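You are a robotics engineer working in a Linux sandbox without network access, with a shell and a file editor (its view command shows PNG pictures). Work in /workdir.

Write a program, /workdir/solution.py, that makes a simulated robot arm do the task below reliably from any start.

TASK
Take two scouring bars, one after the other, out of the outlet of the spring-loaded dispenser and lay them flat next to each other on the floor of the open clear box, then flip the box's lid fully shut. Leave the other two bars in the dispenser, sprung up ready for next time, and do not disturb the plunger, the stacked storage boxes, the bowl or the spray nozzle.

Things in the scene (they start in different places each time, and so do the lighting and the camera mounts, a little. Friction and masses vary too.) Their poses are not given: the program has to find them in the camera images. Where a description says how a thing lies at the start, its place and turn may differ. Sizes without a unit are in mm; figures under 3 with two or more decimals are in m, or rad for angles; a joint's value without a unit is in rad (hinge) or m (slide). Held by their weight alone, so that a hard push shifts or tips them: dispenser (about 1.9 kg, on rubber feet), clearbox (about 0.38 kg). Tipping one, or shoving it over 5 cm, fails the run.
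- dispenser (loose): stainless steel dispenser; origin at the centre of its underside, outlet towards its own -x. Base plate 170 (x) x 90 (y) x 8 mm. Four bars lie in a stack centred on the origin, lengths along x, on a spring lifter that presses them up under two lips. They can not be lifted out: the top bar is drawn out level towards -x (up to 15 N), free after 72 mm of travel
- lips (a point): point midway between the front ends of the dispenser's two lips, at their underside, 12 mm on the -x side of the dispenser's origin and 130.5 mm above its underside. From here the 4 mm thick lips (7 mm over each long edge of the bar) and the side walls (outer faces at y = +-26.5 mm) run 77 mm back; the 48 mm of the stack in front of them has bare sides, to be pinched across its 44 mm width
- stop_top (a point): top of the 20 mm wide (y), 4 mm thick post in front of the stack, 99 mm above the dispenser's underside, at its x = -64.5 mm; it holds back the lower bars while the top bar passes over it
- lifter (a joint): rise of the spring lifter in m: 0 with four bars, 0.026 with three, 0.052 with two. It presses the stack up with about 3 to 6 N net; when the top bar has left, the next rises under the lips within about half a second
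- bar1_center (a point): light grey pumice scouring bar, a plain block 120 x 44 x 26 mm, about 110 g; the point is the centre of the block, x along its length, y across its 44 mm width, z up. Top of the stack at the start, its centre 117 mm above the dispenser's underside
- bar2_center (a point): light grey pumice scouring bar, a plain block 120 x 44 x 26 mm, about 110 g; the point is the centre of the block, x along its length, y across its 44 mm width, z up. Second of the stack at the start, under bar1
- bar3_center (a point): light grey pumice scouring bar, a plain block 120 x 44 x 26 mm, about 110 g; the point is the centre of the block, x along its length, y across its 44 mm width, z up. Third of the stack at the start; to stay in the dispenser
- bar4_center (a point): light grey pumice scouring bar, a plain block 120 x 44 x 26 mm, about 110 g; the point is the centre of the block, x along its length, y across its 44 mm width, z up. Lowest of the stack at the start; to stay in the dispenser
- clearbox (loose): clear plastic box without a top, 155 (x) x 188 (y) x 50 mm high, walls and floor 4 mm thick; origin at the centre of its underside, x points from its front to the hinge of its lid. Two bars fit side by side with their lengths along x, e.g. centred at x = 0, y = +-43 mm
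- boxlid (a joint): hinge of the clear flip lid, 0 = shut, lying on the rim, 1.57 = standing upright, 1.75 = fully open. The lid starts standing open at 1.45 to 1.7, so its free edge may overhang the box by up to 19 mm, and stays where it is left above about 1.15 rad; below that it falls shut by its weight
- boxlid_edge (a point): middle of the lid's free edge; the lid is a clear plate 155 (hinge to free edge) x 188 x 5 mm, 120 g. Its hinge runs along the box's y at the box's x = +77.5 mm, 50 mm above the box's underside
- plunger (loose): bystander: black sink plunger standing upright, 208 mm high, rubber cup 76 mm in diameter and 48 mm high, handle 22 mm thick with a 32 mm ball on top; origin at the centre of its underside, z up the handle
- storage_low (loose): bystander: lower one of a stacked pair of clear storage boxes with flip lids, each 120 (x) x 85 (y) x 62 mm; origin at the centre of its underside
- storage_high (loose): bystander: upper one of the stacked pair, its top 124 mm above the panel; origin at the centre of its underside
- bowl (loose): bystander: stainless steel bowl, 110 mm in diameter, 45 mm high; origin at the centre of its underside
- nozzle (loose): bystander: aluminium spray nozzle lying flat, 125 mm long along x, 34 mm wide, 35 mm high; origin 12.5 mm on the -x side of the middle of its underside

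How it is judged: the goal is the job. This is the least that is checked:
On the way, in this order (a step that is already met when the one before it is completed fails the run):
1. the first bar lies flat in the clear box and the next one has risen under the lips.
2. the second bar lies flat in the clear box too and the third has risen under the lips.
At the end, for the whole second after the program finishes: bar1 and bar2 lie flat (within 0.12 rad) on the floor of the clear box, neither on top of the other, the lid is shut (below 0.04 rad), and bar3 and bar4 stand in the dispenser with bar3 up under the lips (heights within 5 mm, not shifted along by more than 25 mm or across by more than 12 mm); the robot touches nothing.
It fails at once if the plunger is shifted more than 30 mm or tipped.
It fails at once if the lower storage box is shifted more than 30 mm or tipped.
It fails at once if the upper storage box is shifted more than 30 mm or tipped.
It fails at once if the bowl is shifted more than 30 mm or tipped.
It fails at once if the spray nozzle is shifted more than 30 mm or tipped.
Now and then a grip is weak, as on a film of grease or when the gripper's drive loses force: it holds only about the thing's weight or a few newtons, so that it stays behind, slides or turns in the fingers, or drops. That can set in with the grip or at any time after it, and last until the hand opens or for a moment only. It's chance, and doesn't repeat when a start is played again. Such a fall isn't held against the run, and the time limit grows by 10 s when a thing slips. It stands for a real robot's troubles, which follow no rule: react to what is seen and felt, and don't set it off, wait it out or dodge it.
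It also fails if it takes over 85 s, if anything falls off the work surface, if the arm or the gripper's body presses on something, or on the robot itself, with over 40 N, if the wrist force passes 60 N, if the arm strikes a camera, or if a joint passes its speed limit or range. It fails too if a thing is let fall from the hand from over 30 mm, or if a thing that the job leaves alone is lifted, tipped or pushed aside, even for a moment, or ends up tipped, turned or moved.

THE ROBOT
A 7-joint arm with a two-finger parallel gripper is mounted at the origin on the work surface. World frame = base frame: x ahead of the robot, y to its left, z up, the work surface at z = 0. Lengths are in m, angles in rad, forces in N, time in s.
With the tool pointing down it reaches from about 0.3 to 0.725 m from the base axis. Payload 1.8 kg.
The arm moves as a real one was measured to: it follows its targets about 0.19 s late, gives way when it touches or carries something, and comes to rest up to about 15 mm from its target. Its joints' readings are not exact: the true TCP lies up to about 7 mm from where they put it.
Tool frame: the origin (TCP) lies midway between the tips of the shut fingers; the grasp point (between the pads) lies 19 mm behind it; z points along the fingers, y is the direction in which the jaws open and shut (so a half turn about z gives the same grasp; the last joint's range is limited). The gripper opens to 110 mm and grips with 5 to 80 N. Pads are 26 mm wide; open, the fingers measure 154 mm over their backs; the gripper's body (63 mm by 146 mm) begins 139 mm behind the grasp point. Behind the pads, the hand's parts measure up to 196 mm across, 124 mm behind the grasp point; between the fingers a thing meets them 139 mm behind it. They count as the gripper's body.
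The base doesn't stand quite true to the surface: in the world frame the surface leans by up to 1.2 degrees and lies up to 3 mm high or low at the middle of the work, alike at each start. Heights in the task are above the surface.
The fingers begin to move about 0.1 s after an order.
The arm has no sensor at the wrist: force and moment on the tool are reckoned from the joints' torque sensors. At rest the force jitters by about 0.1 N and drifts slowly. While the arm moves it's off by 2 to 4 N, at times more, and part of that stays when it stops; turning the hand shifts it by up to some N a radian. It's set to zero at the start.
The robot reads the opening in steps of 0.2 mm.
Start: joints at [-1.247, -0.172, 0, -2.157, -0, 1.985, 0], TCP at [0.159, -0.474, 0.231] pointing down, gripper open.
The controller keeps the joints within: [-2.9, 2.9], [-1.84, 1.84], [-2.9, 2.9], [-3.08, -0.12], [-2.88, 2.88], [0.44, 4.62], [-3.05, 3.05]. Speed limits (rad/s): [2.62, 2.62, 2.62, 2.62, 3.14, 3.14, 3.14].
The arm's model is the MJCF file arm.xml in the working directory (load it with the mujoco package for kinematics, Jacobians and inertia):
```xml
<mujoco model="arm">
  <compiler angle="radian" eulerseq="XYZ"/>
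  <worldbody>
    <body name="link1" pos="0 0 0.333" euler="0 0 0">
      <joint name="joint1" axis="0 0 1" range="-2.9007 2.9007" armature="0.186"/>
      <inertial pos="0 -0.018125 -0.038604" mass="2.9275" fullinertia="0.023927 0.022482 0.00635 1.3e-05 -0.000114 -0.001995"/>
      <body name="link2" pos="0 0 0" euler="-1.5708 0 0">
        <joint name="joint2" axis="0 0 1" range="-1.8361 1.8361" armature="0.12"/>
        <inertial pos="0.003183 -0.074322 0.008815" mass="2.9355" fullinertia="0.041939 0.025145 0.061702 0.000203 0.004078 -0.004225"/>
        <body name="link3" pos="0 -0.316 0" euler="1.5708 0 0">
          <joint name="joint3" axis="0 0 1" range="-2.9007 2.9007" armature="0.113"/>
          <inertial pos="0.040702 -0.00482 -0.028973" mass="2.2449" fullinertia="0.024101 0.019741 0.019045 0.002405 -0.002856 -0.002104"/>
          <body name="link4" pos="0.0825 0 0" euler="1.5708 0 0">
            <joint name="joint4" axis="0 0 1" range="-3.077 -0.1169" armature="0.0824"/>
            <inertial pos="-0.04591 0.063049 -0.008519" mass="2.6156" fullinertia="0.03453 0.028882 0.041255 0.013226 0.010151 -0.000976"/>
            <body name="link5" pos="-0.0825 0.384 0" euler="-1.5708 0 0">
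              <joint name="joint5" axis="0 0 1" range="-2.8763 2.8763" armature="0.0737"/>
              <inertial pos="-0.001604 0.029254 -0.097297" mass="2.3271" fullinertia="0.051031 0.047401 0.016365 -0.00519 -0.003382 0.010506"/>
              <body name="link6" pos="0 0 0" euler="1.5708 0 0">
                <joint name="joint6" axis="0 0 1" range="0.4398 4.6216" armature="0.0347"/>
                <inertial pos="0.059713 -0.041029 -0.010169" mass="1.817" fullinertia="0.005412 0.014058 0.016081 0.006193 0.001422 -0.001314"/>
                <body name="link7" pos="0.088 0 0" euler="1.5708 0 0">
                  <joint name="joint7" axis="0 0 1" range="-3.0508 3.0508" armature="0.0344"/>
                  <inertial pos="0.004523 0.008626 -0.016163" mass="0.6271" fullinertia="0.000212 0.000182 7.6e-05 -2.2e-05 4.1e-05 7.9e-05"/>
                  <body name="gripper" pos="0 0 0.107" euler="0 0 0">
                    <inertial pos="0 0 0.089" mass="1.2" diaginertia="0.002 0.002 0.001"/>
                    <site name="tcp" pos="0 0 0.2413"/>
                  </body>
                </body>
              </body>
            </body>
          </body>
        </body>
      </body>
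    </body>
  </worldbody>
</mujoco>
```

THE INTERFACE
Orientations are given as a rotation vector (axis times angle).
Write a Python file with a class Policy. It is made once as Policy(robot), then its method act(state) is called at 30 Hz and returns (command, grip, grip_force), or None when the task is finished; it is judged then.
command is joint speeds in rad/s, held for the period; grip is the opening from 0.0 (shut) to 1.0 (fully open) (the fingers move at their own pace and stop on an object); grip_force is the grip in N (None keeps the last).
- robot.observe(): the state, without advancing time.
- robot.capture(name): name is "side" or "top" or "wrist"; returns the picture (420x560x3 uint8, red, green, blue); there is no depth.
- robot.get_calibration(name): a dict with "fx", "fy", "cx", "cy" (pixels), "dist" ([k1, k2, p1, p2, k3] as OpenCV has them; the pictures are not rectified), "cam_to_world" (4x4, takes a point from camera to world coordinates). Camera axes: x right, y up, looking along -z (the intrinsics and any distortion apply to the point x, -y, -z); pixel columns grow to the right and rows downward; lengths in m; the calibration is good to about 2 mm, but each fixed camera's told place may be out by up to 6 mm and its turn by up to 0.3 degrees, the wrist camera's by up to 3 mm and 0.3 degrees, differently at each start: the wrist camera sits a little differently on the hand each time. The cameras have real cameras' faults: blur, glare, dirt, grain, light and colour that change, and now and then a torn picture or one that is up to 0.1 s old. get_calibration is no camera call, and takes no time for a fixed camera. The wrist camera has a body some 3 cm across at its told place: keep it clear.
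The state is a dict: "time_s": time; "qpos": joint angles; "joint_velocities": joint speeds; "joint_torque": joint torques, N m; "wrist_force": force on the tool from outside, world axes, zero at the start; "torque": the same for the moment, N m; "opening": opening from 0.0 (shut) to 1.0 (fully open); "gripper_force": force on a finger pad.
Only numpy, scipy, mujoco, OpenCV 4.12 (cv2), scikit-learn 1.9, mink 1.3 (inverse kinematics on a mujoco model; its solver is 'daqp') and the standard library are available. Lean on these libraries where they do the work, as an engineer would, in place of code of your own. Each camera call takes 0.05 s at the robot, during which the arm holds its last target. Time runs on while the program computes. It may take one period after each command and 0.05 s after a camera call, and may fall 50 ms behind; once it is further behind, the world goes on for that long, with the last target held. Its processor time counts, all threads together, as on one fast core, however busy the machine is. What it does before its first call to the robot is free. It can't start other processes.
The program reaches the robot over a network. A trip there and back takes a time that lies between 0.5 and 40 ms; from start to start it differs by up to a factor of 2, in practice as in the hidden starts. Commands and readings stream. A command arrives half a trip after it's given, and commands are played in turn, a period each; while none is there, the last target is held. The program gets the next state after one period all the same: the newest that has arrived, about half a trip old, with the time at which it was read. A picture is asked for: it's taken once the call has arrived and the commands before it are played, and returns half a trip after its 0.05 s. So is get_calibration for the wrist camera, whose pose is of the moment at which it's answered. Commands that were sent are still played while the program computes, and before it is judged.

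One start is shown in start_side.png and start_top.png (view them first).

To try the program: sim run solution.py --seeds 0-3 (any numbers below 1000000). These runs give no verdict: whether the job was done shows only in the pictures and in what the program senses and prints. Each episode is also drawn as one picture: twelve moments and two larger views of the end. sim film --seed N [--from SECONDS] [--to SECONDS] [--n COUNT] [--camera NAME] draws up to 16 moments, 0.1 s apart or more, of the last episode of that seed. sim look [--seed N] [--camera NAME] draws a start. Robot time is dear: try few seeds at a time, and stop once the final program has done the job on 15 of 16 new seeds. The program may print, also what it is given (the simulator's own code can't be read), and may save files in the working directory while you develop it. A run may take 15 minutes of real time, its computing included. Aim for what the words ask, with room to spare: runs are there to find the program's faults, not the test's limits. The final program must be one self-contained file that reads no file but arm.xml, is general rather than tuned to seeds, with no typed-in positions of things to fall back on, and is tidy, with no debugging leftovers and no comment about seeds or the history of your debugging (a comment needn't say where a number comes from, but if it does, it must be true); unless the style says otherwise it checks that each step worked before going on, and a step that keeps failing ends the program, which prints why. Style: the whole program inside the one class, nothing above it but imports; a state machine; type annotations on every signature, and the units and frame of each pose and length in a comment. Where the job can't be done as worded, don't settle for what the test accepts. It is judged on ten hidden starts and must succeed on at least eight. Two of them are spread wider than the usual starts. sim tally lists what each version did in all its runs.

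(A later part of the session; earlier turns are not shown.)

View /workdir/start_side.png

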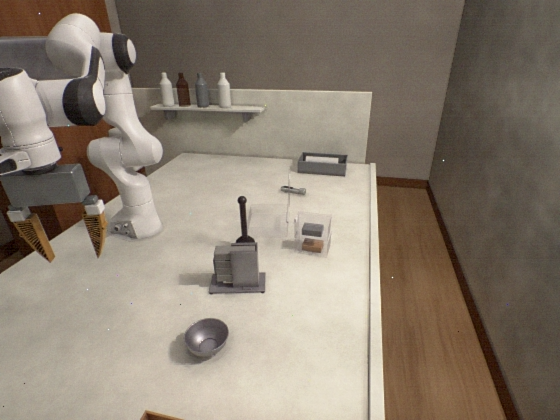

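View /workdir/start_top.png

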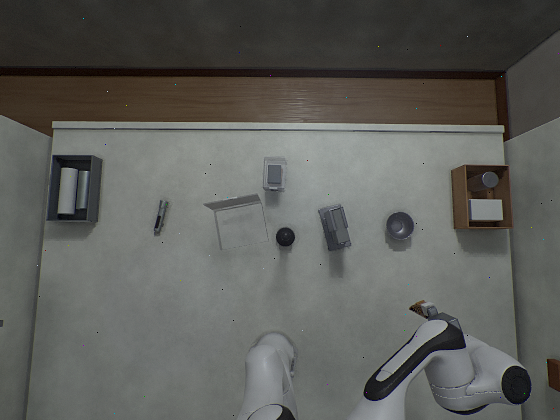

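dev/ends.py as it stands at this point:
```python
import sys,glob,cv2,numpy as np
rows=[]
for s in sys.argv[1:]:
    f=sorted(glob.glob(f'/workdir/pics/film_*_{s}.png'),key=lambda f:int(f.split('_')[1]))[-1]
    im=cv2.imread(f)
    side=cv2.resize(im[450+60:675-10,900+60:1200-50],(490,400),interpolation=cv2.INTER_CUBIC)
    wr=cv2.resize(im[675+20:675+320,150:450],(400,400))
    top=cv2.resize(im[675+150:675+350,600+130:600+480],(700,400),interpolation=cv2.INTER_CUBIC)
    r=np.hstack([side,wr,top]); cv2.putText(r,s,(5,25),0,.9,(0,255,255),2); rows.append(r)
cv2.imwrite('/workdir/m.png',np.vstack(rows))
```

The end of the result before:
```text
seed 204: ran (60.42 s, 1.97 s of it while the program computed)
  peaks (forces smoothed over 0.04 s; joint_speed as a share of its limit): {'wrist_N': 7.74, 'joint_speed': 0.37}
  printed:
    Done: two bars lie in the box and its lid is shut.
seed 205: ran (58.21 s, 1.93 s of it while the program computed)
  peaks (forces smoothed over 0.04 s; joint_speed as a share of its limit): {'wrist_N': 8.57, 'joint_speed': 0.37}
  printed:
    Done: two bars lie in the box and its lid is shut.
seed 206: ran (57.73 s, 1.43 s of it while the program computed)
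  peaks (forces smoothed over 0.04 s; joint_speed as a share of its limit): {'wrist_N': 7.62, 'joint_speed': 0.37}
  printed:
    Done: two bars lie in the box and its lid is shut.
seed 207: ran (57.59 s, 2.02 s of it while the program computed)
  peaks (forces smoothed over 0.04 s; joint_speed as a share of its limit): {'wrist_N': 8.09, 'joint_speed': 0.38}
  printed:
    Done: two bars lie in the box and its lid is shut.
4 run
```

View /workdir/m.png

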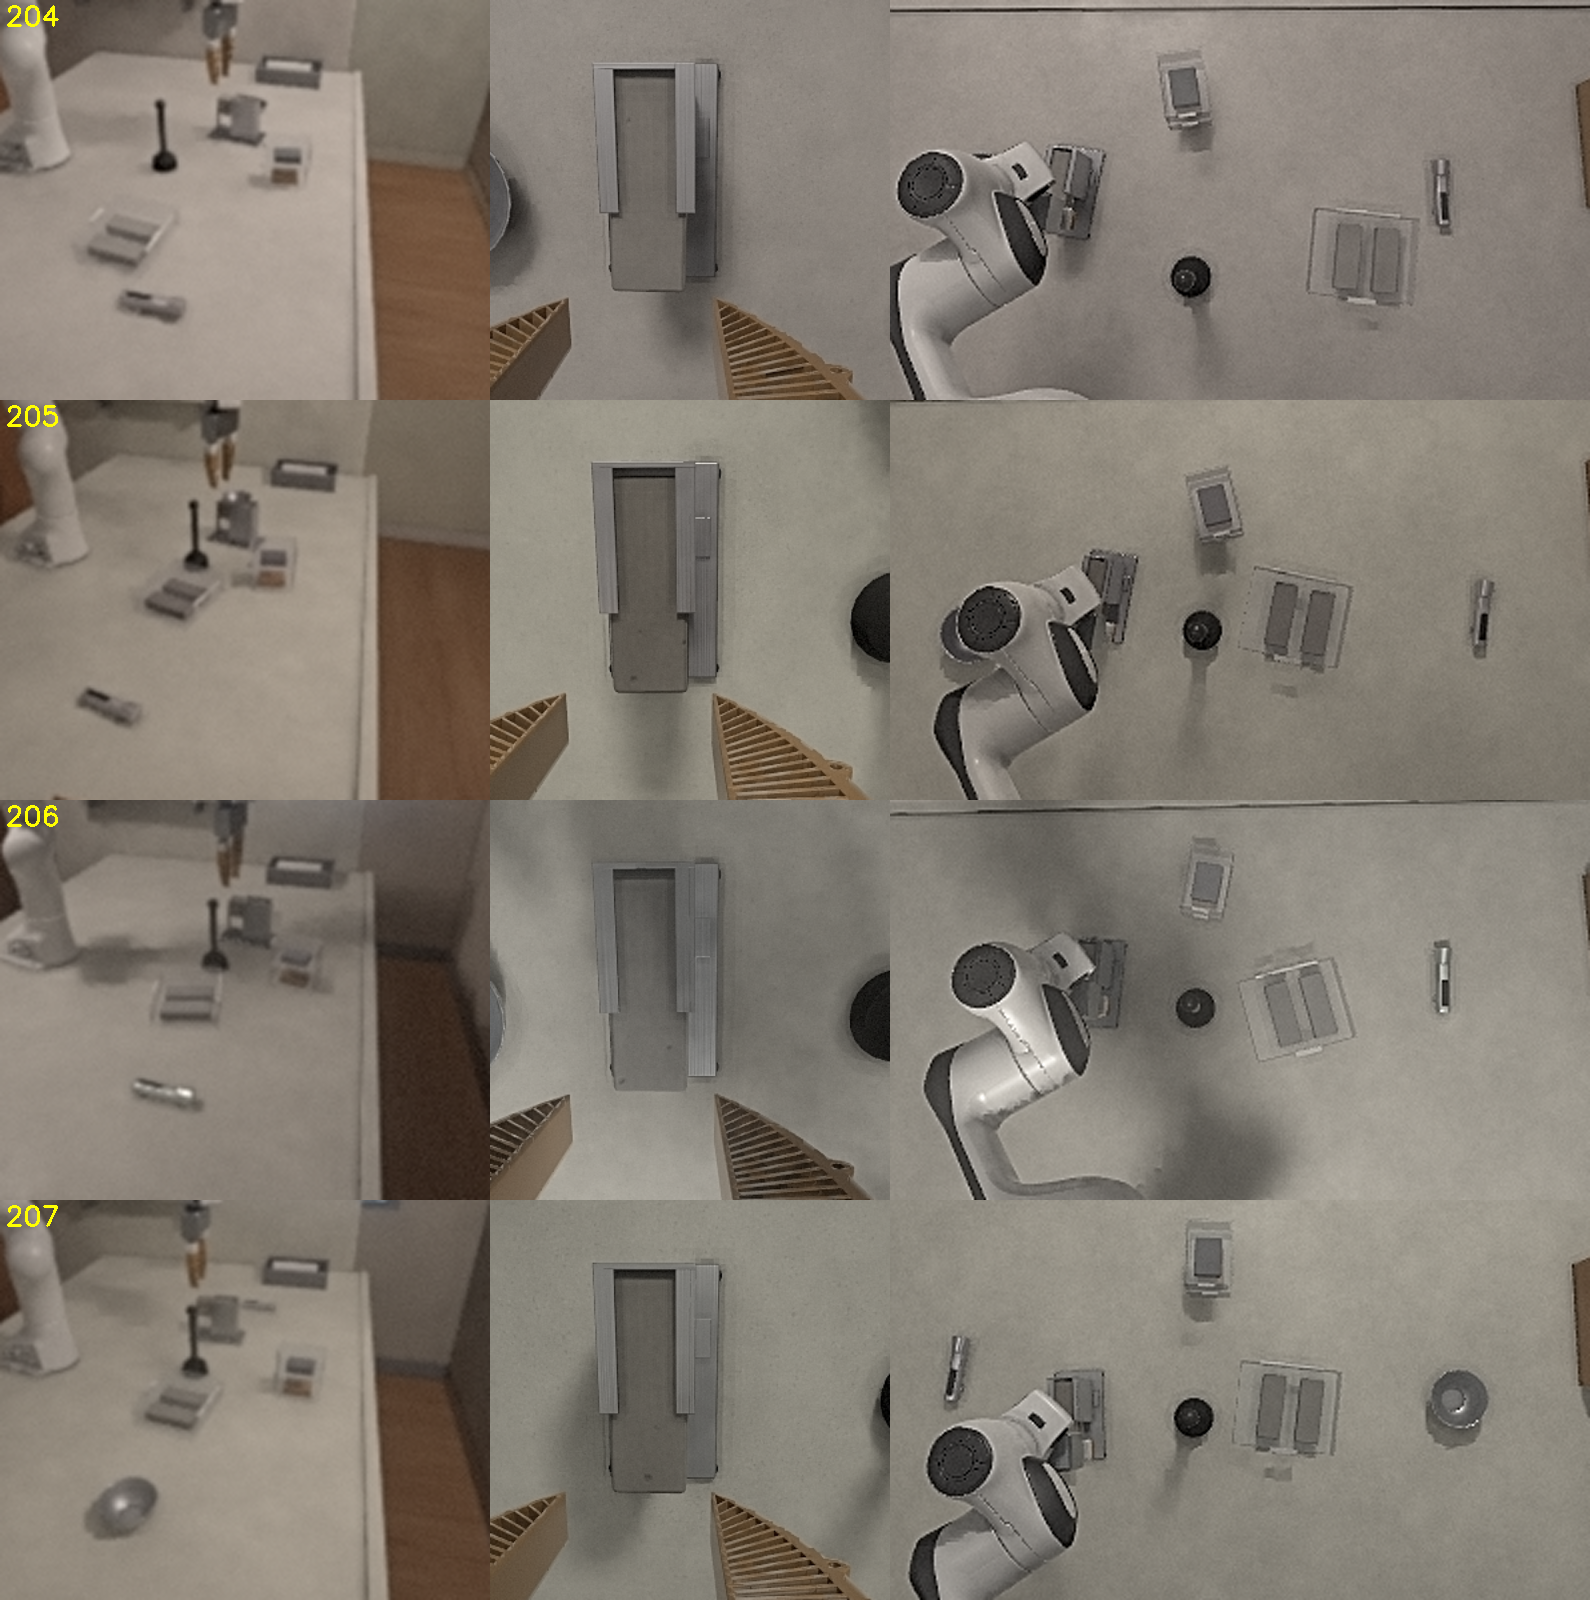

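```bash
cd /workdir && sim run solution.py --seeds 208-211 | grep -v drawn; python dev/ends.py 208 209 210 211
```

View /workdir/m.png

```text
seed 208: ran (58.05 s, 1.88 s of it while the program computed)
  peaks (forces smoothed over 0.04 s; joint_speed as a share of its limit): {'wrist_N': 7.72, 'joint_speed': 0.36}
  printed:
    Done: two bars lie in the box and its lid is shut.
seed 209: ran (57.85 s, 1.94 s of it while the program computed)
  peaks (forces smoothed over 0.04 s; joint_speed as a share of its limit): {'wrist_N': 6.35, 'joint_speed': 0.33}
  printed:
    Done: two bars lie in the box and its lid is shut.
seed 210: ran (59.83 s, 1.93 s of it while the program computed)
  peaks (forces smoothed over 0.04 s; joint_speed as a share of its limit): {'wrist_N': 7.65, 'joint_speed': 0.43}
  printed:
    Done: two bars lie in the box and its lid is shut.
seed 211: ran (72.15 s, 2.5 s of it while the program computed)
  peaks (forces smoothed over 0.04 s; joint_speed as a share of its limit): {'wrist_N': 7.84, 'joint_speed': 0.37}
  printed:
    15.2 s, DRAW: the grip has gone weak; on to AIM.
    19.8 s, DRAW: the grip has gone weak; on to AIM.
    24.4 s, DRAW: the grip has gone weak; on to AIM.
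    Done: two bars lie in the box and its lid is shut.
4 run
```

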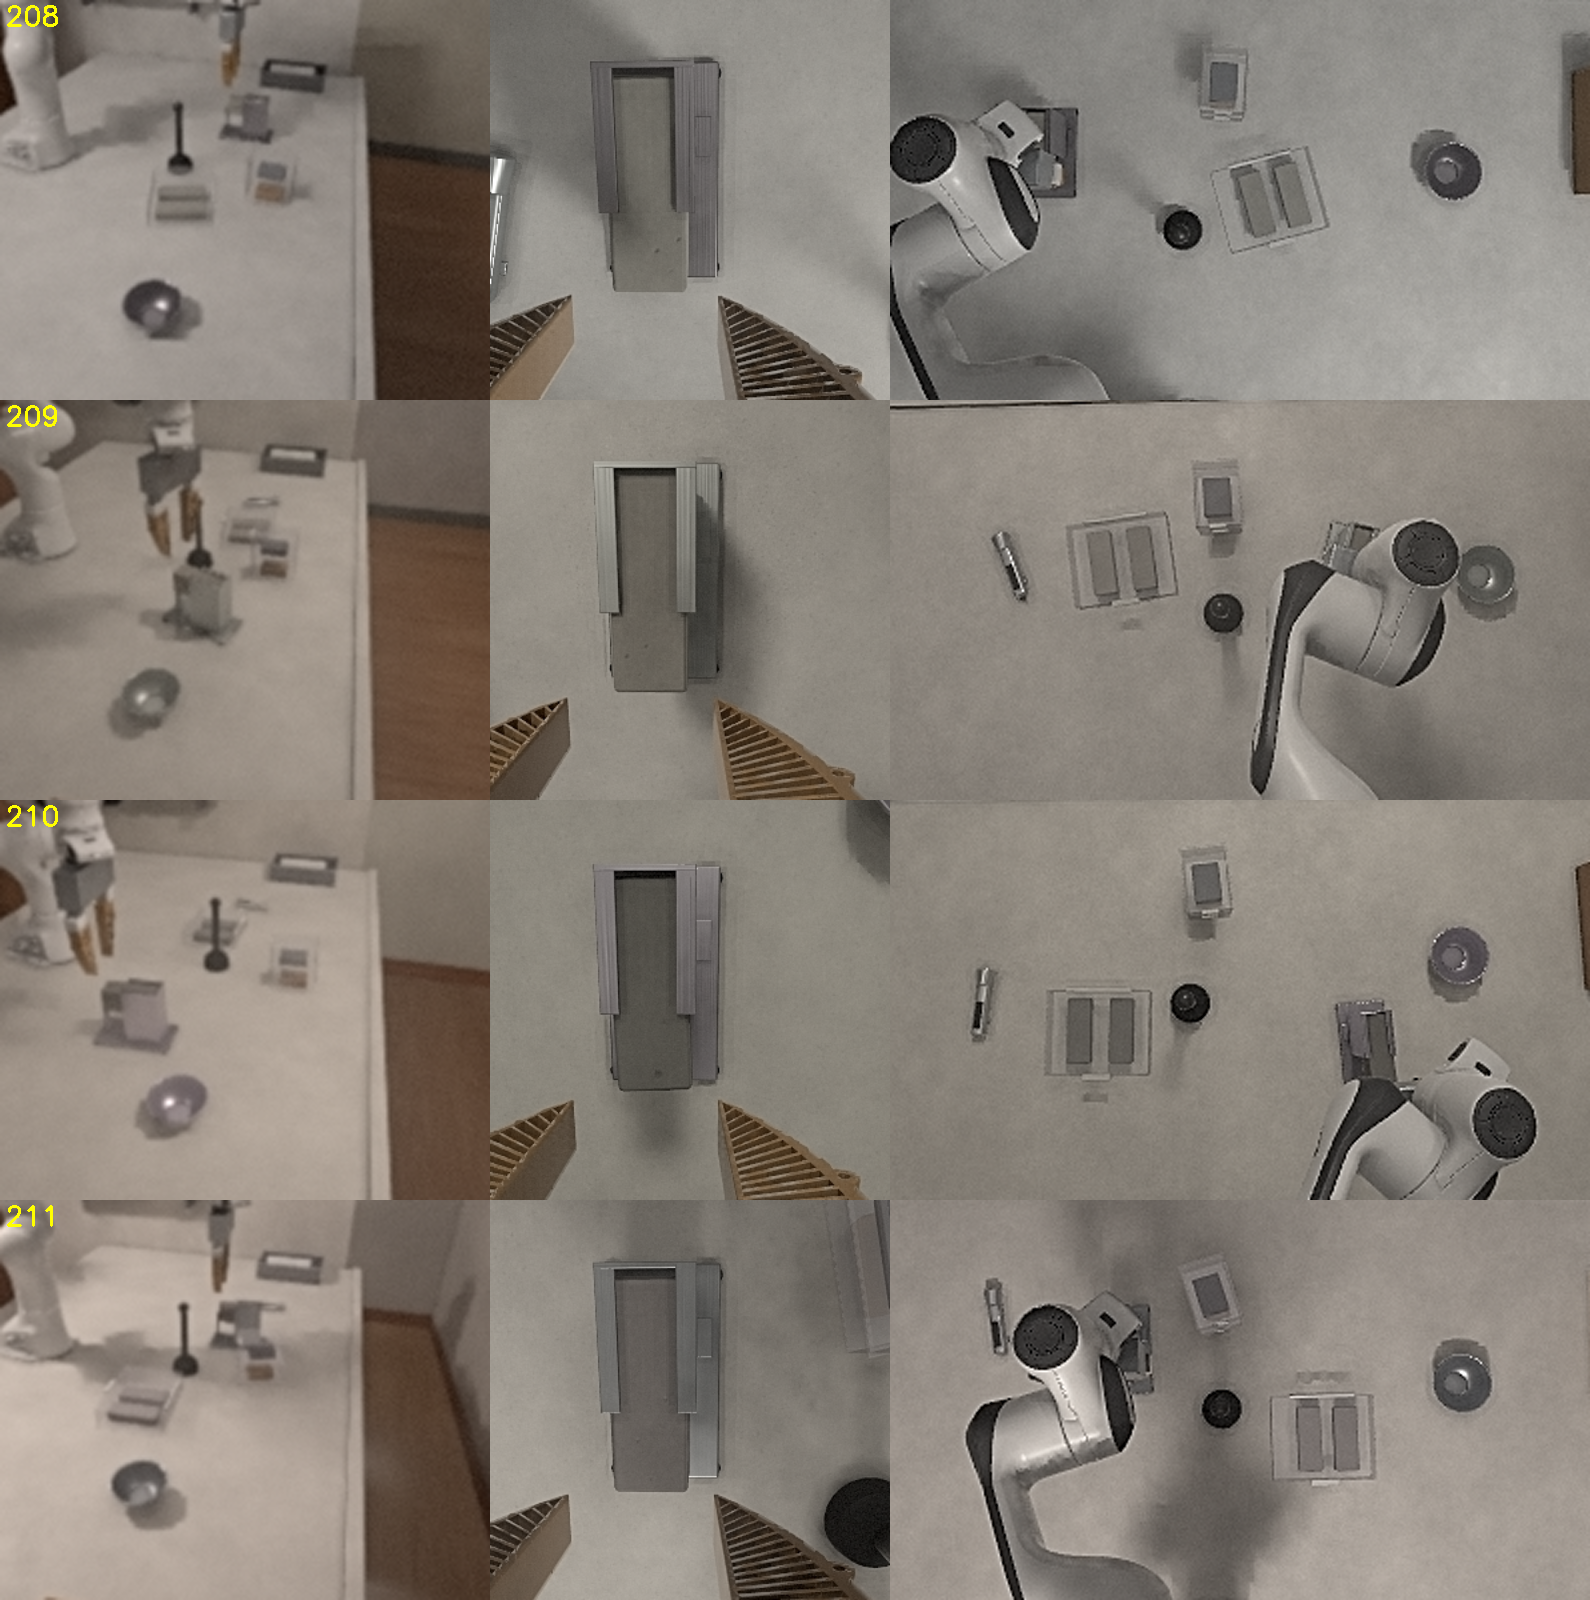

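```bash
cd /workdir && grep -E "^seed [0-9]+:|weak|stays behind" dev/out_*.txt | grep -B1 -E "weak|stays behind" | cut -c1-120; cat dev/lg.py; cat dev/wrap.txt
```

```text
dev/out_c.txt:seed 2: ran (35.76 s, 2.14 s of it while the program computed)
dev/out_c.txt:    19.5 s, DRAW: the bar stays behind in the fingers; on to AIM.
dev/out_c.txt:    25.5 s, DRAW: the bar stays behind in the fingers; on to AIM.
dev/out_c.txt:    32.9 s, DRAW: the bar stays behind in the fingers; on to AIM.
dev/out_c.txt:seed 3: stopped at 85.00 s: out of time (85.0 s, 3.52 s of it while the program computed)
dev/out_c.txt:    18.9 s, DRAW: the bar stays behind in the fingers; on to AIM.
dev/out_c.txt:    45.9 s, DRAW: the bar stays behind in the fingers; on to AIM.
dev/out_c.txt:seed 4: ran (22.57 s, 1.5 s of it while the program computed)
dev/out_c.txt:    16.1 s, DRAW: the bar stays behind in the fingers; on to AIM.
dev/out_c.txt:seed 5: ran (28.3 s, 1.88 s of it while the program computed)
dev/out_c.txt:    16.0 s, DRAW: the bar stays behind in the fingers; on to AIM.
dev/out_c.txt:    22.0 s, DRAW: the bar stays behind in the fingers; on to AIM.
dev/out_d.txt:seed 2: ran (67.8 s, 2.42 s of it while the program computed)
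dev/out_d.txt:    15.4 s, DRAW: the grip has gone weak; on to AIM.
--
dev/out_e.txt:seed 8: ran (80.33 s, 2.62 s of it while the program computed)
dev/out_e.txt:    53.4 s, DRAW: the bar stays behind in the fingers; on to AIM.
--
dev/out_i.txt:seed 10: ran (89.77 s, 3.84 s of it while the program computed)
dev/out_i.txt:    61.1 s, DRAW: the grip has gone weak; on to AIM.
--
dev/out_l.txt:seed 14: ran (81.08 s, 2.58 s of it while the program computed)
dev/out_l.txt:    15.1 s, DRAW: the grip has gone weak; on to AIM.
--
dev/out_n.txt:seed 17: ran (62.16 s, 1.91 s of it while the program computed)
dev/out_n.txt:    15.4 s, DRAW: the grip has gone weak; on to AIM.
dev/out_n.txt:    20.0 s, DRAW: the grip has gone weak; on to AIM.
dev/out_n.txt:    24.5 s, DRAW: the grip has gone weak; on to AIM.
--
dev/out_o.txt:seed 152: ran (62.41 s, 1.74 s of it while the program computed)
dev/out_o.txt:    16.2 s, DRAW: the grip has gone weak; on to AIM.
import pickle,sys,numpy as np,cv2
np.set_printoptions(precision=1,suppress=True,linewidth=200,floatmode='fixed')
P,L=pickle.load(open(f'data/{sys.argv[1]}.pkl','rb')); a,b,k=map(float,sys.argv[2:5])
for i in range(6,len(L),int(k)):
    s=L[i]
    if a<=s['time_s']<=b: print(f"{s['time_s']:.2f}",s['stage'][-8:],s['hand'][:3]*1e3,'err',(s['hand']-L[i-6]['goal'])*1e3,'F',s['wrist_force'],f"{s['opening']*110:.1f} {s['gripper_force']:.0f}")


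import pickle as _pk, time as _tm, sys as _sys
_P = Policy
class _R:
    def __init__(s, r, p): s.r = r; s.p = p; s.pics = []; s.buf = []
    def capture(s, n):
        im = s.r.capture(n); s.buf.append(im); return im
    def get_calibration(s, n):
        c = s.r.get_calibration(n); p = s.p
        s.pics.append(dict(n=n, ims=s.buf, c=c, st=p.state, hand=p.hand(), stage=p.stage.name,
             mem={k: np.array(getattr(p, k)) for k in ('box','dispenser','plunger','held','laid','spot','home')})); s.buf = []; return c
class Policy(_P):
    def __init__(s, robot):
        _P.__init__(s, _R(robot, s)); s.log = []; s.last = None
        np.set_printoptions(precision=3, suppress=True, linewidth=200)
    def dump(s):
        if not hasattr(s, 'fn'): s.fn = f'data/run_{_tm.time():.3f}.pkl'; print('FILE', s.fn)
        _pk.dump((s.robot.pics, s.log), open(s.fn, 'wb'))
    def fit(s, shape, guess, spread, views, rounds):
        r = _P.fit(s, shape, guess, spread, views, rounds)
        who = _sys._getframe(1).f_code.co_name
        if rounds is s.FULL or (rounds is s.FINE and who == 'measure_dispenser'): print('~', len(s.robot.pics)-1, who, r[0], round(r[1], 2))
        return r
    def find(s, *a):
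        r = _P.find(s, *a); print('~ find', r[0][0][:4], r[0][1][:4], round(r[1], 2)); return r
    def fit_fallen(s, *a):
        r = _P.fit_fallen(s, *a); print('fallen', r); return r
    def inject(s, out): return out
    def act(s, st):
        try: out = _P.act(s, st)
        except Exception:
            s.dump(); raise
        if s.stage != s.last:
            s.last = s.stage; s.t0 = st['time_s']; print('~', round(st['time_s'], 1), s.stage.name, 'held', s.held[[0,2,4]], 'out %.4f spot %.3f' % (s.drawn_out, s.spot), s.lips_level)
        s.log.append(dict(st, goal=s.goal.copy(), hand=s.hand(), target=s.target.copy(), gap=s.gap, stage=s.stage.name))
        if out is None or len(s.log) in (300, 900, 1500, 2100): s.dump()
        return out and s.inject(out)
```

```bash
cd /workdir && python dev/lg.py n_17 14.2 30.5 3 | grep DRAW | cut -c1-140; echo; python dev/lg.py l_14 14 21 3 | grep DRAW; echo;  python dev/lg.py o_152 14.5 21 3 | grep DRAW
```

```text
14.64 DRAW [495.3 200.5 114.1] err [-0.2 -0.1  0.3 -0.3 -0.4  0.2] F [-1.5 -1.8  1.2] 70.0 0
14.74 DRAW [495.3 200.4 114.0] err [-0.2 -0.1  0.2 -0.3 -0.2  0.1] F [-1.2 -0.9  1.1] 63.2 0
14.84 DRAW [495.2 200.7 113.8] err [-0.4  0.1 -0.0  0.1 -0.0  0.0] F [-1.3 -1.5  1.7] 41.3 60
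14.94 DRAW [495.2 200.7 113.8] err [-0.3  0.1 -0.0  0.0 -0.1  0.1] F [-1.9 -0.8  2.0] 41.3 60
15.04 DRAW [495.2 200.8 113.7] err [-0.3  0.2 -0.1  0.2 -0.2  0.1] F [-1.5 -0.7  1.6] 41.6 21
15.14 DRAW [495.2 200.8 113.5] err [-0.3  0.3 -0.3  0.3 -0.1  0.1] F [-1.1 -1.1  2.0] 42.4 14
15.24 DRAW [495.2 200.8 113.1] err [-0.3  0.3 -0.7  0.3  0.3 -0.1] F [-1.1 -0.7  1.5] 43.1 7
15.34 DRAW [494.9 201.1 111.9] err [-0.6  0.6 -1.9  0.7  1.0 -0.5] F [-1.1 -1.2  0.5] 64.5 0
19.12 DRAW [495.6 200.0 114.0] err [ 0.2 -0.6  0.2  0.0 -0.8  0.3] F [-2.4 -0.7  1.2] 70.0 0
19.23 DRAW [495.5 200.0 113.9] err [ 0.2 -0.6  0.1 -0.0 -0.6  0.2] F [-1.9 -0.7  1.1] 70.0 0
19.32 DRAW [495.5 200.0 113.8] err [ 0.1 -0.6 -0.0  0.0 -0.4  0.1] F [-2.3 -0.7  1.1] 53.0 0
19.43 DRAW [495.4 200.2 113.6] err [ 0.0 -0.4 -0.2  0.5 -0.4  0.1] F [-1.7 -1.4  2.2] 39.8 60
19.52 DRAW [495.4 200.2 113.6] err [ 0.0 -0.5 -0.2  0.5 -0.4  0.1] F [-2.0 -1.2  1.9] 39.8 60
19.62 DRAW [495.4 200.2 113.5] err [ 0.1 -0.4 -0.3  0.8 -0.4  0.1] F [-2.0 -1.2  1.6] 43.3 6
19.73 DRAW [495.1 200.2 112.8] err [-0.2 -0.4 -1.0  1.0  0.6 -0.4] F [-1.4 -1.1  1.1] 43.5 4
19.82 DRAW [494.6 200.2 111.6] err [-0.8 -0.5 -2.2  1.4  2.4 -1.4] F [-2.3 -1.1 -0.2] 50.3 0
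19.93 DRAW [493.7 199.8 110.1] err [-1.7 -0.8 -3.7  1.3  5.0 -2.7] F [-1.3 -1.7  0.8] 67.4 0
23.72 DRAW [495.4 200.1 113.9] err [ 0.1 -0.3  0.1  0.3 -0.7  0.3] F [-0.4 -1.2  1.5] 70.0 0
23.82 DRAW [495.4 200.2 113.9] err [ 0.0 -0.3  0.1  0.3 -0.6  0.3] F [-0.9 -1.6  1.1] 69.4 0
23.92 DRAW [495.3 200.2 113.7] err [-0.1 -0.3 -0.1  0.4 -0.3  0.1] F [-1.0 -1.6  2.8] 41.3 42
24.02 DRAW [495.3 200.2 113.6] err [-0.1 -0.3 -0.2  0.5 -0.2  0.1] F [-1.2 -1.7  3.3] 39.8 60
24.12 DRAW [495.2 200.2 113.6] err [-0.1 -0.3 -0.2  0.6 -0.2  0.1] F [-0.9 -1.5  2.6] 40.1 45
24.22 DRAW [495.2 200.2 113.4] err [-0.1 -0.3 -0.4  0.8  0.0 -0.0] F [-0.8 -1.3  2.7] 43.5 4
24.32 DRAW [495.0 200.2 112.8] err [-0.4 -0.3 -1.0  1.0  0.9 -0.5] F [-1.0 -1.7  2.9] 43.5 4
24.42 DRAW [494.6 200.1 112.0] err [-0.8 -0.4 -1.8  1.0  2.2 -1.2] F [-0.5 -1.6  1.2] 59.5 0
28.29 DRAW [495.7 200.0 113.9] err [-0.0 -0.2  0.1  0.3 -0.6  0.4] F [-1.8 -1.5  1.8] 70.0 0
28.39 DRAW [495.7 200.0 113.8] err [-0.0 -0.2  0.0  0.3 -0.5  0.3] F [-1.8 -1.5  1.9] 63.2 0
28.49 DRAW [495.7 200.0 113.7] err [-0.1 -0.2 -0.2  0.4 -0.3  0.2] F [-1.9 -1.0  2.6] 39.8 60
28.59 DRAW [495.7 200.0 113.7] err [-0.1 -0.2 -0.2  0.4 -0.3  0.2] F [-2.1 -0.6  2.6] 39.8 60
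28.69 DRAW [495.7 200.0 113.6] err [-0.1 -0.2 -0.2  0.4 -0.3  0.2] F [-2.2 -0.5  2.7] 39.8 60
28.79 DRAW [495.6 200.0 113.6] err [-0.1 -0.2 -0.2  0.4 -0.2  0.2] F [-2.2 -0.6  2.7] 39.8 60
28.89 DRAW [495.7 200.0 113.6] err [-0.1 -0.2 -0.2  0.5 -0.2  0.2] F [-2.2 -0.7  3.0] 39.8 60
28.99 DRAW [495.6 200.1 113.6] err [-0.1 -0.2 -0.2  0.6 -0.2  0.2] F [-1.7 -1.2  3.4] 39.8 60
29.09 DRAW [495.5 200.3 113.6] err [ 0.7 -0.0 -0.2  1.0 -1.6  0.9] F [ 0.8 -2.4  3.0] 39.8 60
29.19 DRAW [494.9 200.7 113.5] err [ 2.9  0.2 -0.3 -1.1 -6.3  3.4] F [ 2.2 -2.9  2.3] 39.8 60
29.29 DRAW [492.3 201.7 113.4] err [ 4.8  0.7 -0.4 -3.0 -9.4  5.1] F [ 1.6 -2.0  1.6] 39.8 60
29.39 DRAW [487.4 202.9 113.3] err [ 4.8  1.4 -0.5 -2.9 -9.0  4.9] F [ 2.1 -2.5  2.2] 39.8 60
29.49 DRAW [481.3 204.0 113.2] err [ 3.7  2.0 -0.7 -2.0 -7.2  4.0] F [ 2.5 -1.5  3.3] 39.8 60
29.59 DRAW [476.1 204.4 113.0] err [ 3.1  1.9 -0.8 -1.9 -6.2  3.4] F [ 2.6 -2.0  2.3] 39.8 60
29.69 DRAW [472.9 204.6 112.9] err [ 3.4  1.8 -0.9 -1.2 -6.0  3.4] F [ 2.6 -2.1  2.9] 39.8 60
29.79 DRAW [471.6 204.5 112.9] err [ 3.6  1.6 -0.9 -0.6 -5.7  3.2] F [ 2.2 -1.8  3.2] 39.8 60
29.89 DRAW [471.3 204.5 112.9] err [ 3.4  1.5 -0.9 -0.3 -5.5  3.1] F [ 2.3 -2.3  2.9] 39.8 60
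30.26 DRAW [470.5 204.4 112.8] err [ 2.7  1.4 -1.0  0.1 -5.2  2.9] F [ 1.5 -1.5  3.0] 39.8 60
30.36 DRAW [470.4 204.4 112.8] err [ 2.6  1.4 -1.0  0.1 -5.2  2.9] F [ 1.6 -1.6  3.2] 39.8 60
30.46 DRAW [469.8 204.4 112.8] err [ 2.1  1.4 -1.0  0.2 -4.9  2.7] F [ 2.0 -1.5  3.5] 39.8 60

14.36 DRAW [ 537.6 -300.1  118.1] err [-0.3  0.2  0.4  0.2 -0.4 -0.4] F [1.1 0.8 0.0] 70.0 0
14.46 DRAW [ 537.5 -300.1  118.0] err [-0.4  0.2  0.3  0.1 -0.3 -0.2] F [ 0.9  0.8 -0.2] 63.2 0
14.56 DRAW [ 537.3 -300.0  117.6] err [-0.6  0.3 -0.0  0.7  0.2  0.1] F [0.2 1.1 0.7] 41.3 60
14.66 DRAW [ 537.3 -300.0  117.6] err [-0.6  0.3 -0.0  1.0  0.2  0.1] F [0.5 1.2 1.2] 41.3 60
14.76 DRAW [ 537.3 -300.0  117.6] err [-0.6  0.3 -0.1  1.7  0.2  0.2] F [1.0 1.1 0.7] 41.8 20
14.86 DRAW [ 537.3 -300.0  117.5] err [-0.6  0.3 -0.1  1.8  0.3  0.2] F [0.9 1.0 0.5] 42.2 17
14.96 DRAW [ 537.3 -300.0  117.4] err [-0.6  0.4 -0.2  1.8  0.4  0.3] F [0.9 0.5 0.5] 42.7 9
15.06 DRAW [ 536.7 -299.7  116.2] err [-1.2  0.7 -1.4  1.8  2.1  1.8] F [ 1.1 -0.4 -0.1] 64.3 0
18.84 DRAW [ 539.6 -301.2  117.9] err [-0.1  0.2  0.2 -0.4 -0.3 -0.3] F [ 1.4  0.3 -0.1] 70.0 0
18.94 DRAW [ 539.6 -301.2  117.8] err [-0.1  0.2  0.1 -0.4 -0.2 -0.2] F [1.4 0.2 0.1] 70.0 0
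19.04 DRAW [ 539.5 -301.2  117.7] err [-0.2  0.3  0.0 -0.4 -0.1 -0.1] F [ 1.2  0.1 -0.1] 53.0 0
19.14 DRAW [ 539.3 -300.0  117.2] err [-0.4  1.5 -0.4  0.5  1.2  1.5] F [-0.3  0.2  3.3] 39.8 60
19.24 DRAW [ 539.2 -300.1  117.2] err [-0.5  1.3 -0.4  0.3  1.2  1.4] F [-0.4  1.6  3.3] 39.8 60
19.34 DRAW [ 539.2 -300.1  117.2] err [-0.5  1.3 -0.4  0.3  1.2  1.5] F [-0.4  1.5  3.4] 39.8 60
19.44 DRAW [ 539.2 -300.1  117.2] err [-0.5  1.3 -0.4  0.3  1.2  1.5] F [-0.3  1.5  3.6] 39.8 60
19.54 DRAW [ 539.2 -300.1  117.2] err [-0.5  1.3 -0.4  0.3  1.2  1.4] F [-0.4  1.4  3.6] 39.8 60
19.64 DRAW [ 539.1 -300.0  117.5] err [-0.4  1.4 -0.1  0.3  0.9  1.2] F [ 1.0  0.6 -0.8] 39.8 60
19.74 DRAW [ 538.9 -300.1  117.5] err [ 0.9  1.7 -0.1  0.9 -0.8 -0.3] F [ 4.0  0.8 -1.2] 39.8 60
19.84 DRAW [ 538.2 -300.2  117.4] err [ 3.6  2.3 -0.2  2.9 -3.9 -3.0] F [ 4.1  0.7 -0.9] 39.8 60
19.94 DRAW [ 534.7 -300.5  117.3] err [ 4.7  2.9 -0.4  3.8 -4.1 -3.2] F [3.5 1.4 0.3] 39.8 60
20.04 DRAW [ 528.7 -301.7  117.1] err [ 3.7  2.7 -0.5  3.7 -2.3 -1.6] F [4.1 2.1 1.0] 39.8 60
20.14 DRAW [ 522.2 -303.4  117.0] err [ 2.1  2.0 -0.7  3.1 -0.8 -0.2] F [2.5 1.3 0.5] 39.8 60
20.24 DRAW [ 517.1 -304.7  116.9] err [ 1.3  1.7 -0.8  2.5  0.0  0.5] F [3.3 1.6 1.1] 39.8 60
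20.34 DRAW [ 514.5 -305.1  116.7] err [ 1.5  1.9 -0.9  2.1  0.3  0.7] F [ 2.8 -0.0  0.9] 39.8 60
20.44 DRAW [ 514.0 -305.1  116.7] err [ 1.9  2.1 -0.9  1.9  0.1  0.5] F [2.9 0.3 1.7] 39.8 60
20.54 DRAW [ 513.9 -305.1  116.7] err [ 1.9  2.0 -1.0  1.7 -0.1  0.4] F [3.1 0.8 1.9] 39.8 60
20.89 DRAW [ 513.3 -305.3  116.7] err [ 1.3  1.9 -1.0  1.9  0.2  0.6] F [3.3 2.0 1.8] 39.8 60
20.99 DRAW [ 513.2 -305.3  116.7] err [ 1.1  1.8 -1.0  1.7  0.2  0.7] F [3.8 1.7 2.1] 39.8 60

14.55 DRAW [564.5 -93.4 116.3] err [ 2.8  0.8 -0.7 -1.7 -4.8  0.1] F [0.8 5.0 2.5] 41.4 60
14.65 DRAW [560.3 -93.3 116.2] err [ 2.5  0.9 -0.8 -1.5 -4.0  0.2] F [0.8 4.3 1.8] 41.4 60
14.75 DRAW [558.3 -93.2 116.1] err [ 2.5  1.0 -0.9 -1.2 -3.5  0.3] F [-1.2  4.6  3.2] 41.4 60
14.85 DRAW [557.6 -93.2 116.1] err [ 2.3  1.0 -0.9 -1.0 -3.0  0.4] F [0.1 5.1 3.1] 41.4 60
15.22 DRAW [557.2 -93.2 116.0] err [ 1.8  0.9 -0.9 -0.4 -2.7  0.4] F [-0.1  4.8  3.2] 41.4 60
15.32 DRAW [557.1 -93.3 116.0] err [ 1.8  0.9 -0.9 -0.4 -2.7  0.4] F [-0.2  4.6  3.3] 41.4 60
15.43 DRAW [556.8 -93.2 116.0] err [ 1.6  0.9 -1.0 -0.4 -2.5  0.5] F [0.2 4.9 3.7] 41.4 60
15.53 DRAW [555.1 -93.3 116.0] err [ 0.7  0.9 -0.9 -0.5 -1.7  0.6] F [1.5 5.7 2.4] 41.4 60
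15.62 DRAW [551.5 -93.4 116.0] err [-0.1  0.8 -1.0 -0.5 -1.0  0.7] F [-0.0  4.2  2.9] 41.4 60
15.72 DRAW [546.7 -93.3 115.9] err [-0.5  0.8 -1.1 -0.5 -0.5  0.8] F [0.8 5.7 3.5] 41.4 60
15.82 DRAW [541.7 -93.2 115.7] err [-0.7  0.9 -1.3 -0.4 -0.2  0.8] F [0.7 6.5 3.7] 41.4 60
15.93 DRAW [536.3 -93.0 115.5] err [-1.2  1.1 -1.5  0.3  1.0  1.0] F [0.9 4.9 2.0] 42.2 15
16.02 DRAW [530.9 -92.7 114.5] err [-1.8  1.5 -2.5  0.3  2.4  1.2] F [1.5 4.7 2.7] 39.8 60
16.12 DRAW [528.7 -92.5 114.1] err [-0.8  1.7 -2.9  0.3  3.2  1.4] F [-0.4  4.8  0.9] 54.0 0
20.05 DRAW [534.4 -95.5 117.2] err [-0.1 -0.4  0.3 -0.4 -1.0  0.6] F [-1.9  4.7  0.8] 70.0 0
20.15 DRAW [534.4 -95.5 117.2] err [-0.1 -0.4  0.2 -0.3 -0.9  0.6] F [-1.3  4.6  1.1] 65.2 0
20.25 DRAW [534.1 -95.4 116.9] err [-0.3 -0.3 -0.1  0.1 -0.4  0.6] F [-1.2  5.0  2.6] 39.6 60
20.35 DRAW [534.1 -95.4 116.9] err [-0.4 -0.3 -0.1  0.2 -0.3  0.6] F [-1.5  4.8  2.7] 39.6 60
20.45 DRAW [534.1 -95.4 116.9] err [-0.4 -0.3 -0.1  0.2 -0.3  0.6] F [-1.3  4.8  2.8] 39.6 60
20.55 DRAW [534.1 -95.4 116.9] err [-0.4 -0.3 -0.1  0.2 -0.3  0.6] F [-1.3  4.9  2.7] 39.6 60
20.65 DRAW [534.1 -95.4 116.9] err [-0.4 -0.3 -0.1  0.2 -0.3  0.6] F [-1.4  4.9  2.9] 39.6 60
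20.75 DRAW [534.0 -95.4 116.8] err [-0.3 -0.3 -0.2  0.2 -0.2  0.6] F [-1.2  4.8  3.1] 39.6 60
20.85 DRAW [533.9 -95.4 116.8] err [ 0.4 -0.3 -0.2  0.2 -1.3  0.4] F [0.5 4.7 2.2] 39.6 60
20.95 DRAW [533.5 -95.3 116.7] err [ 2.7 -0.2 -0.3  0.3 -6.5 -0.6] F [1.9 5.0 1.4] 39.6 60
```

```bash
cd /workdir && sim run solution.py --seeds 212-215 | grep -v drawn; python dev/ends.py 212 213 214 215; sim tally | tail -4; md5sum solution.py
```

View /workdir/m.png

```text
seed 212: ran (60.05 s, 2.18 s of it while the program computed)
  peaks (forces smoothed over 0.04 s; joint_speed as a share of its limit): {'wrist_N': 7.11, 'joint_speed': 0.33}
  printed:
    Done: two bars lie in the box and its lid is shut.
seed 213: ran (57.86 s, 1.75 s of it while the program computed)
  peaks (forces smoothed over 0.04 s; joint_speed as a share of its limit): {'wrist_N': 6.97, 'joint_speed': 0.33}
  printed:
    Done: two bars lie in the box and its lid is shut.
seed 214: ran (57.63 s, 2.15 s of it while the program computed)
  peaks (forces smoothed over 0.04 s; joint_speed as a share of its limit): {'wrist_N': 7.13, 'joint_speed': 0.34}
  printed:
    Done: two bars lie in the box and its lid is shut.
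seed 215: ran (61.43 s, 2.28 s of it while the program computed)
  peaks (forces smoothed over 0.04 s; joint_speed as a share of its limit): {'wrist_N': 5.56, 'joint_speed': 0.33}
  printed:
    33.6 s, DRAW: the grip has gone weak; on to AIM.
    Done: two bars lie in the box and its lid is shut.
4 run
version 16, dev/dbg.py: 2 runs, on seeds 17-18; peak wrist force 6 N, highest fall 137 mm, largest shift of a thing to be left alone 0 mm
version 17, dev/dbg.py: 4 runs, on seeds 146,152,154,168; peak wrist force 30 N, highest fall 128 mm, largest shift of a thing to be left alone 0 mm
version 18, dev/dbg.py: 2 runs, on seeds 146,168; peak wrist force 8 N, highest fall 108 mm, largest shift of a thing to be left alone 0 mm
version 19, solution.py as it stands: 16 runs, on seeds 200-215; peak wrist force 9 N, highest fall 3 mm, largest shift of a thing to be left alone 0 mm
6ce731cc30333a0adae9a95840b9bff9  solution.py
```

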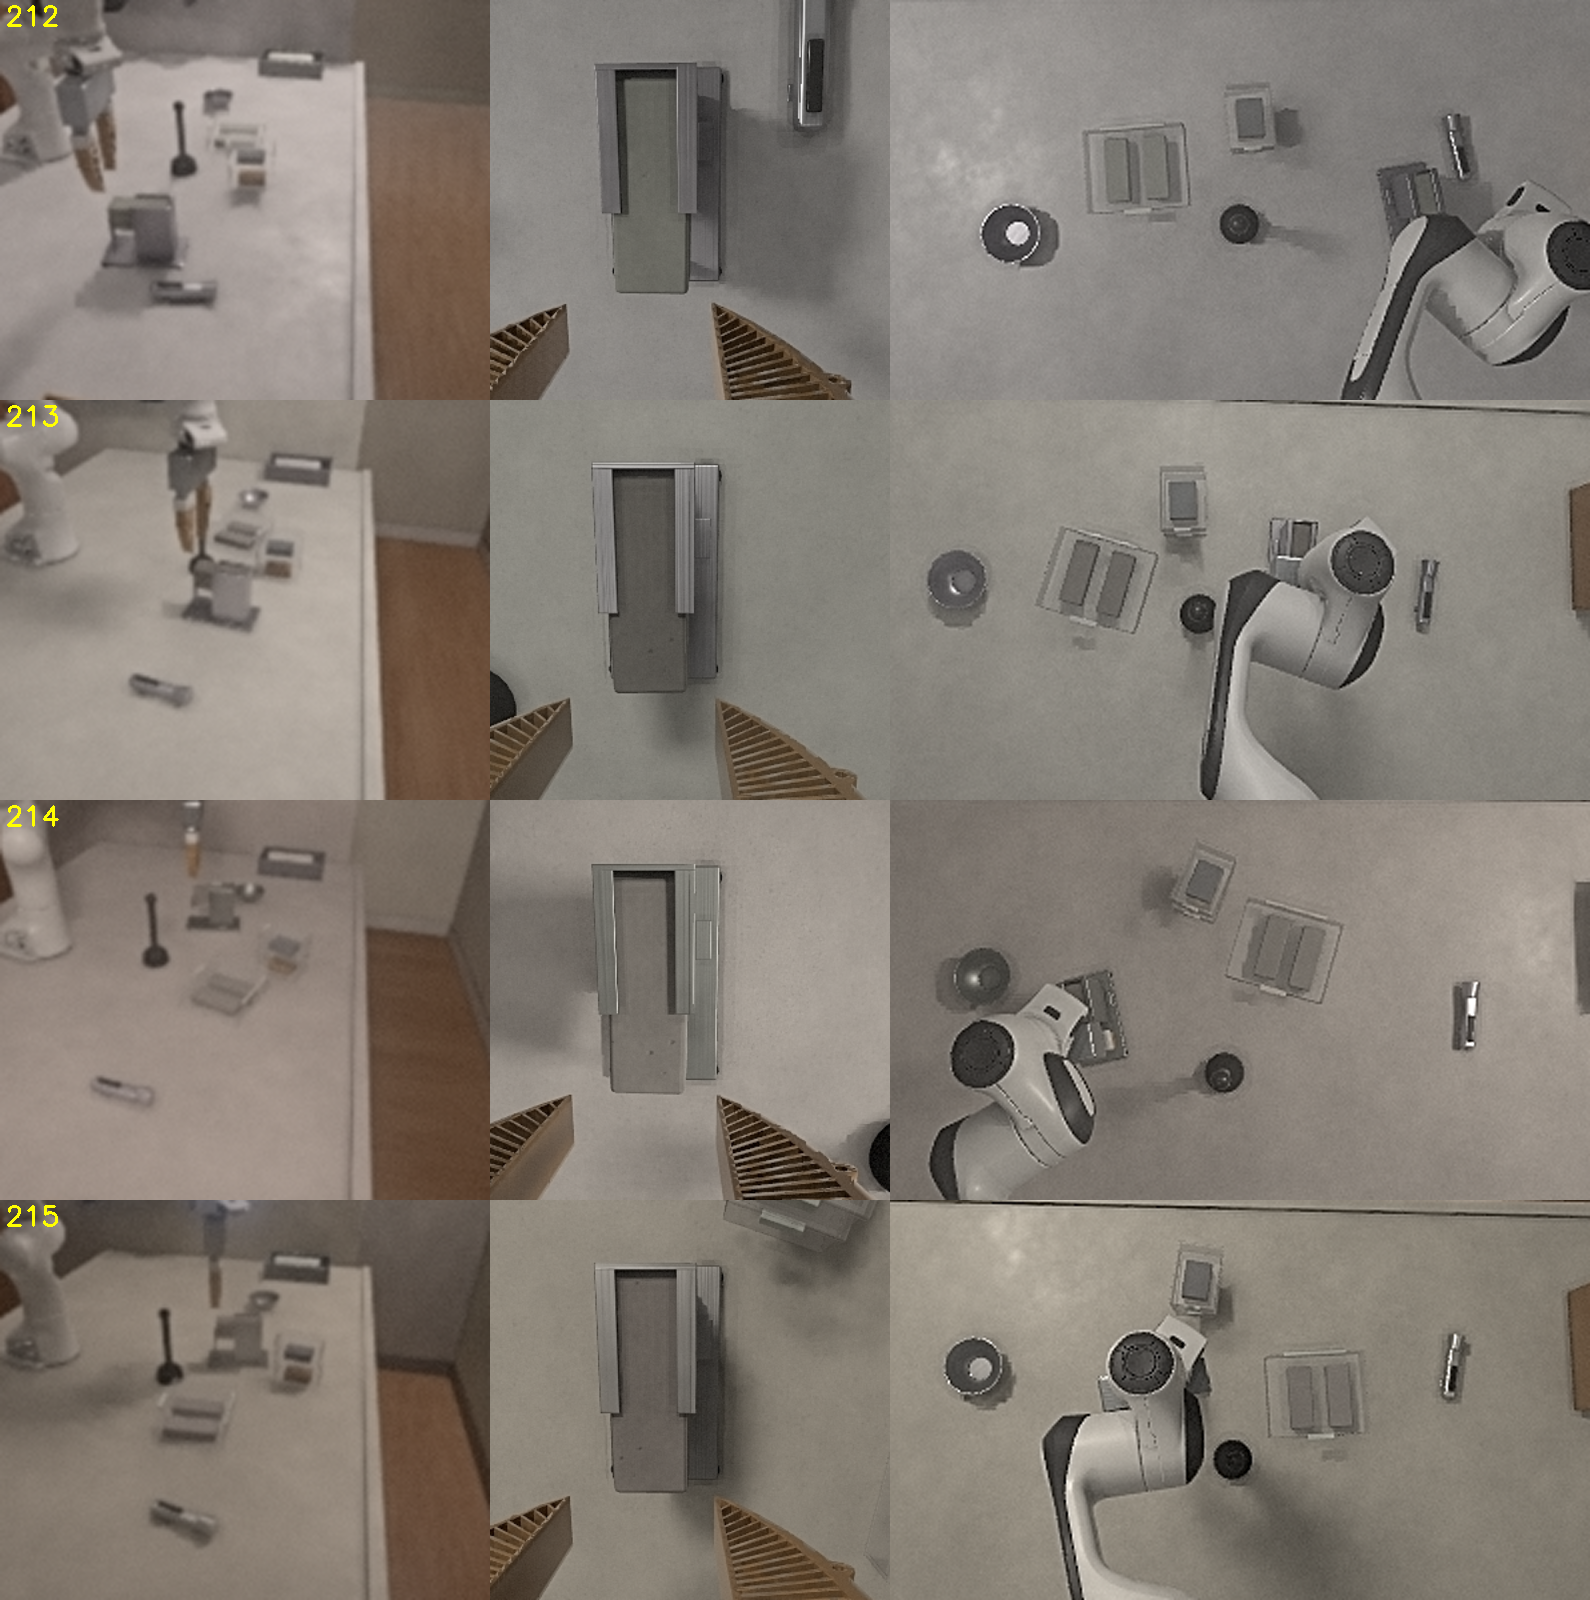

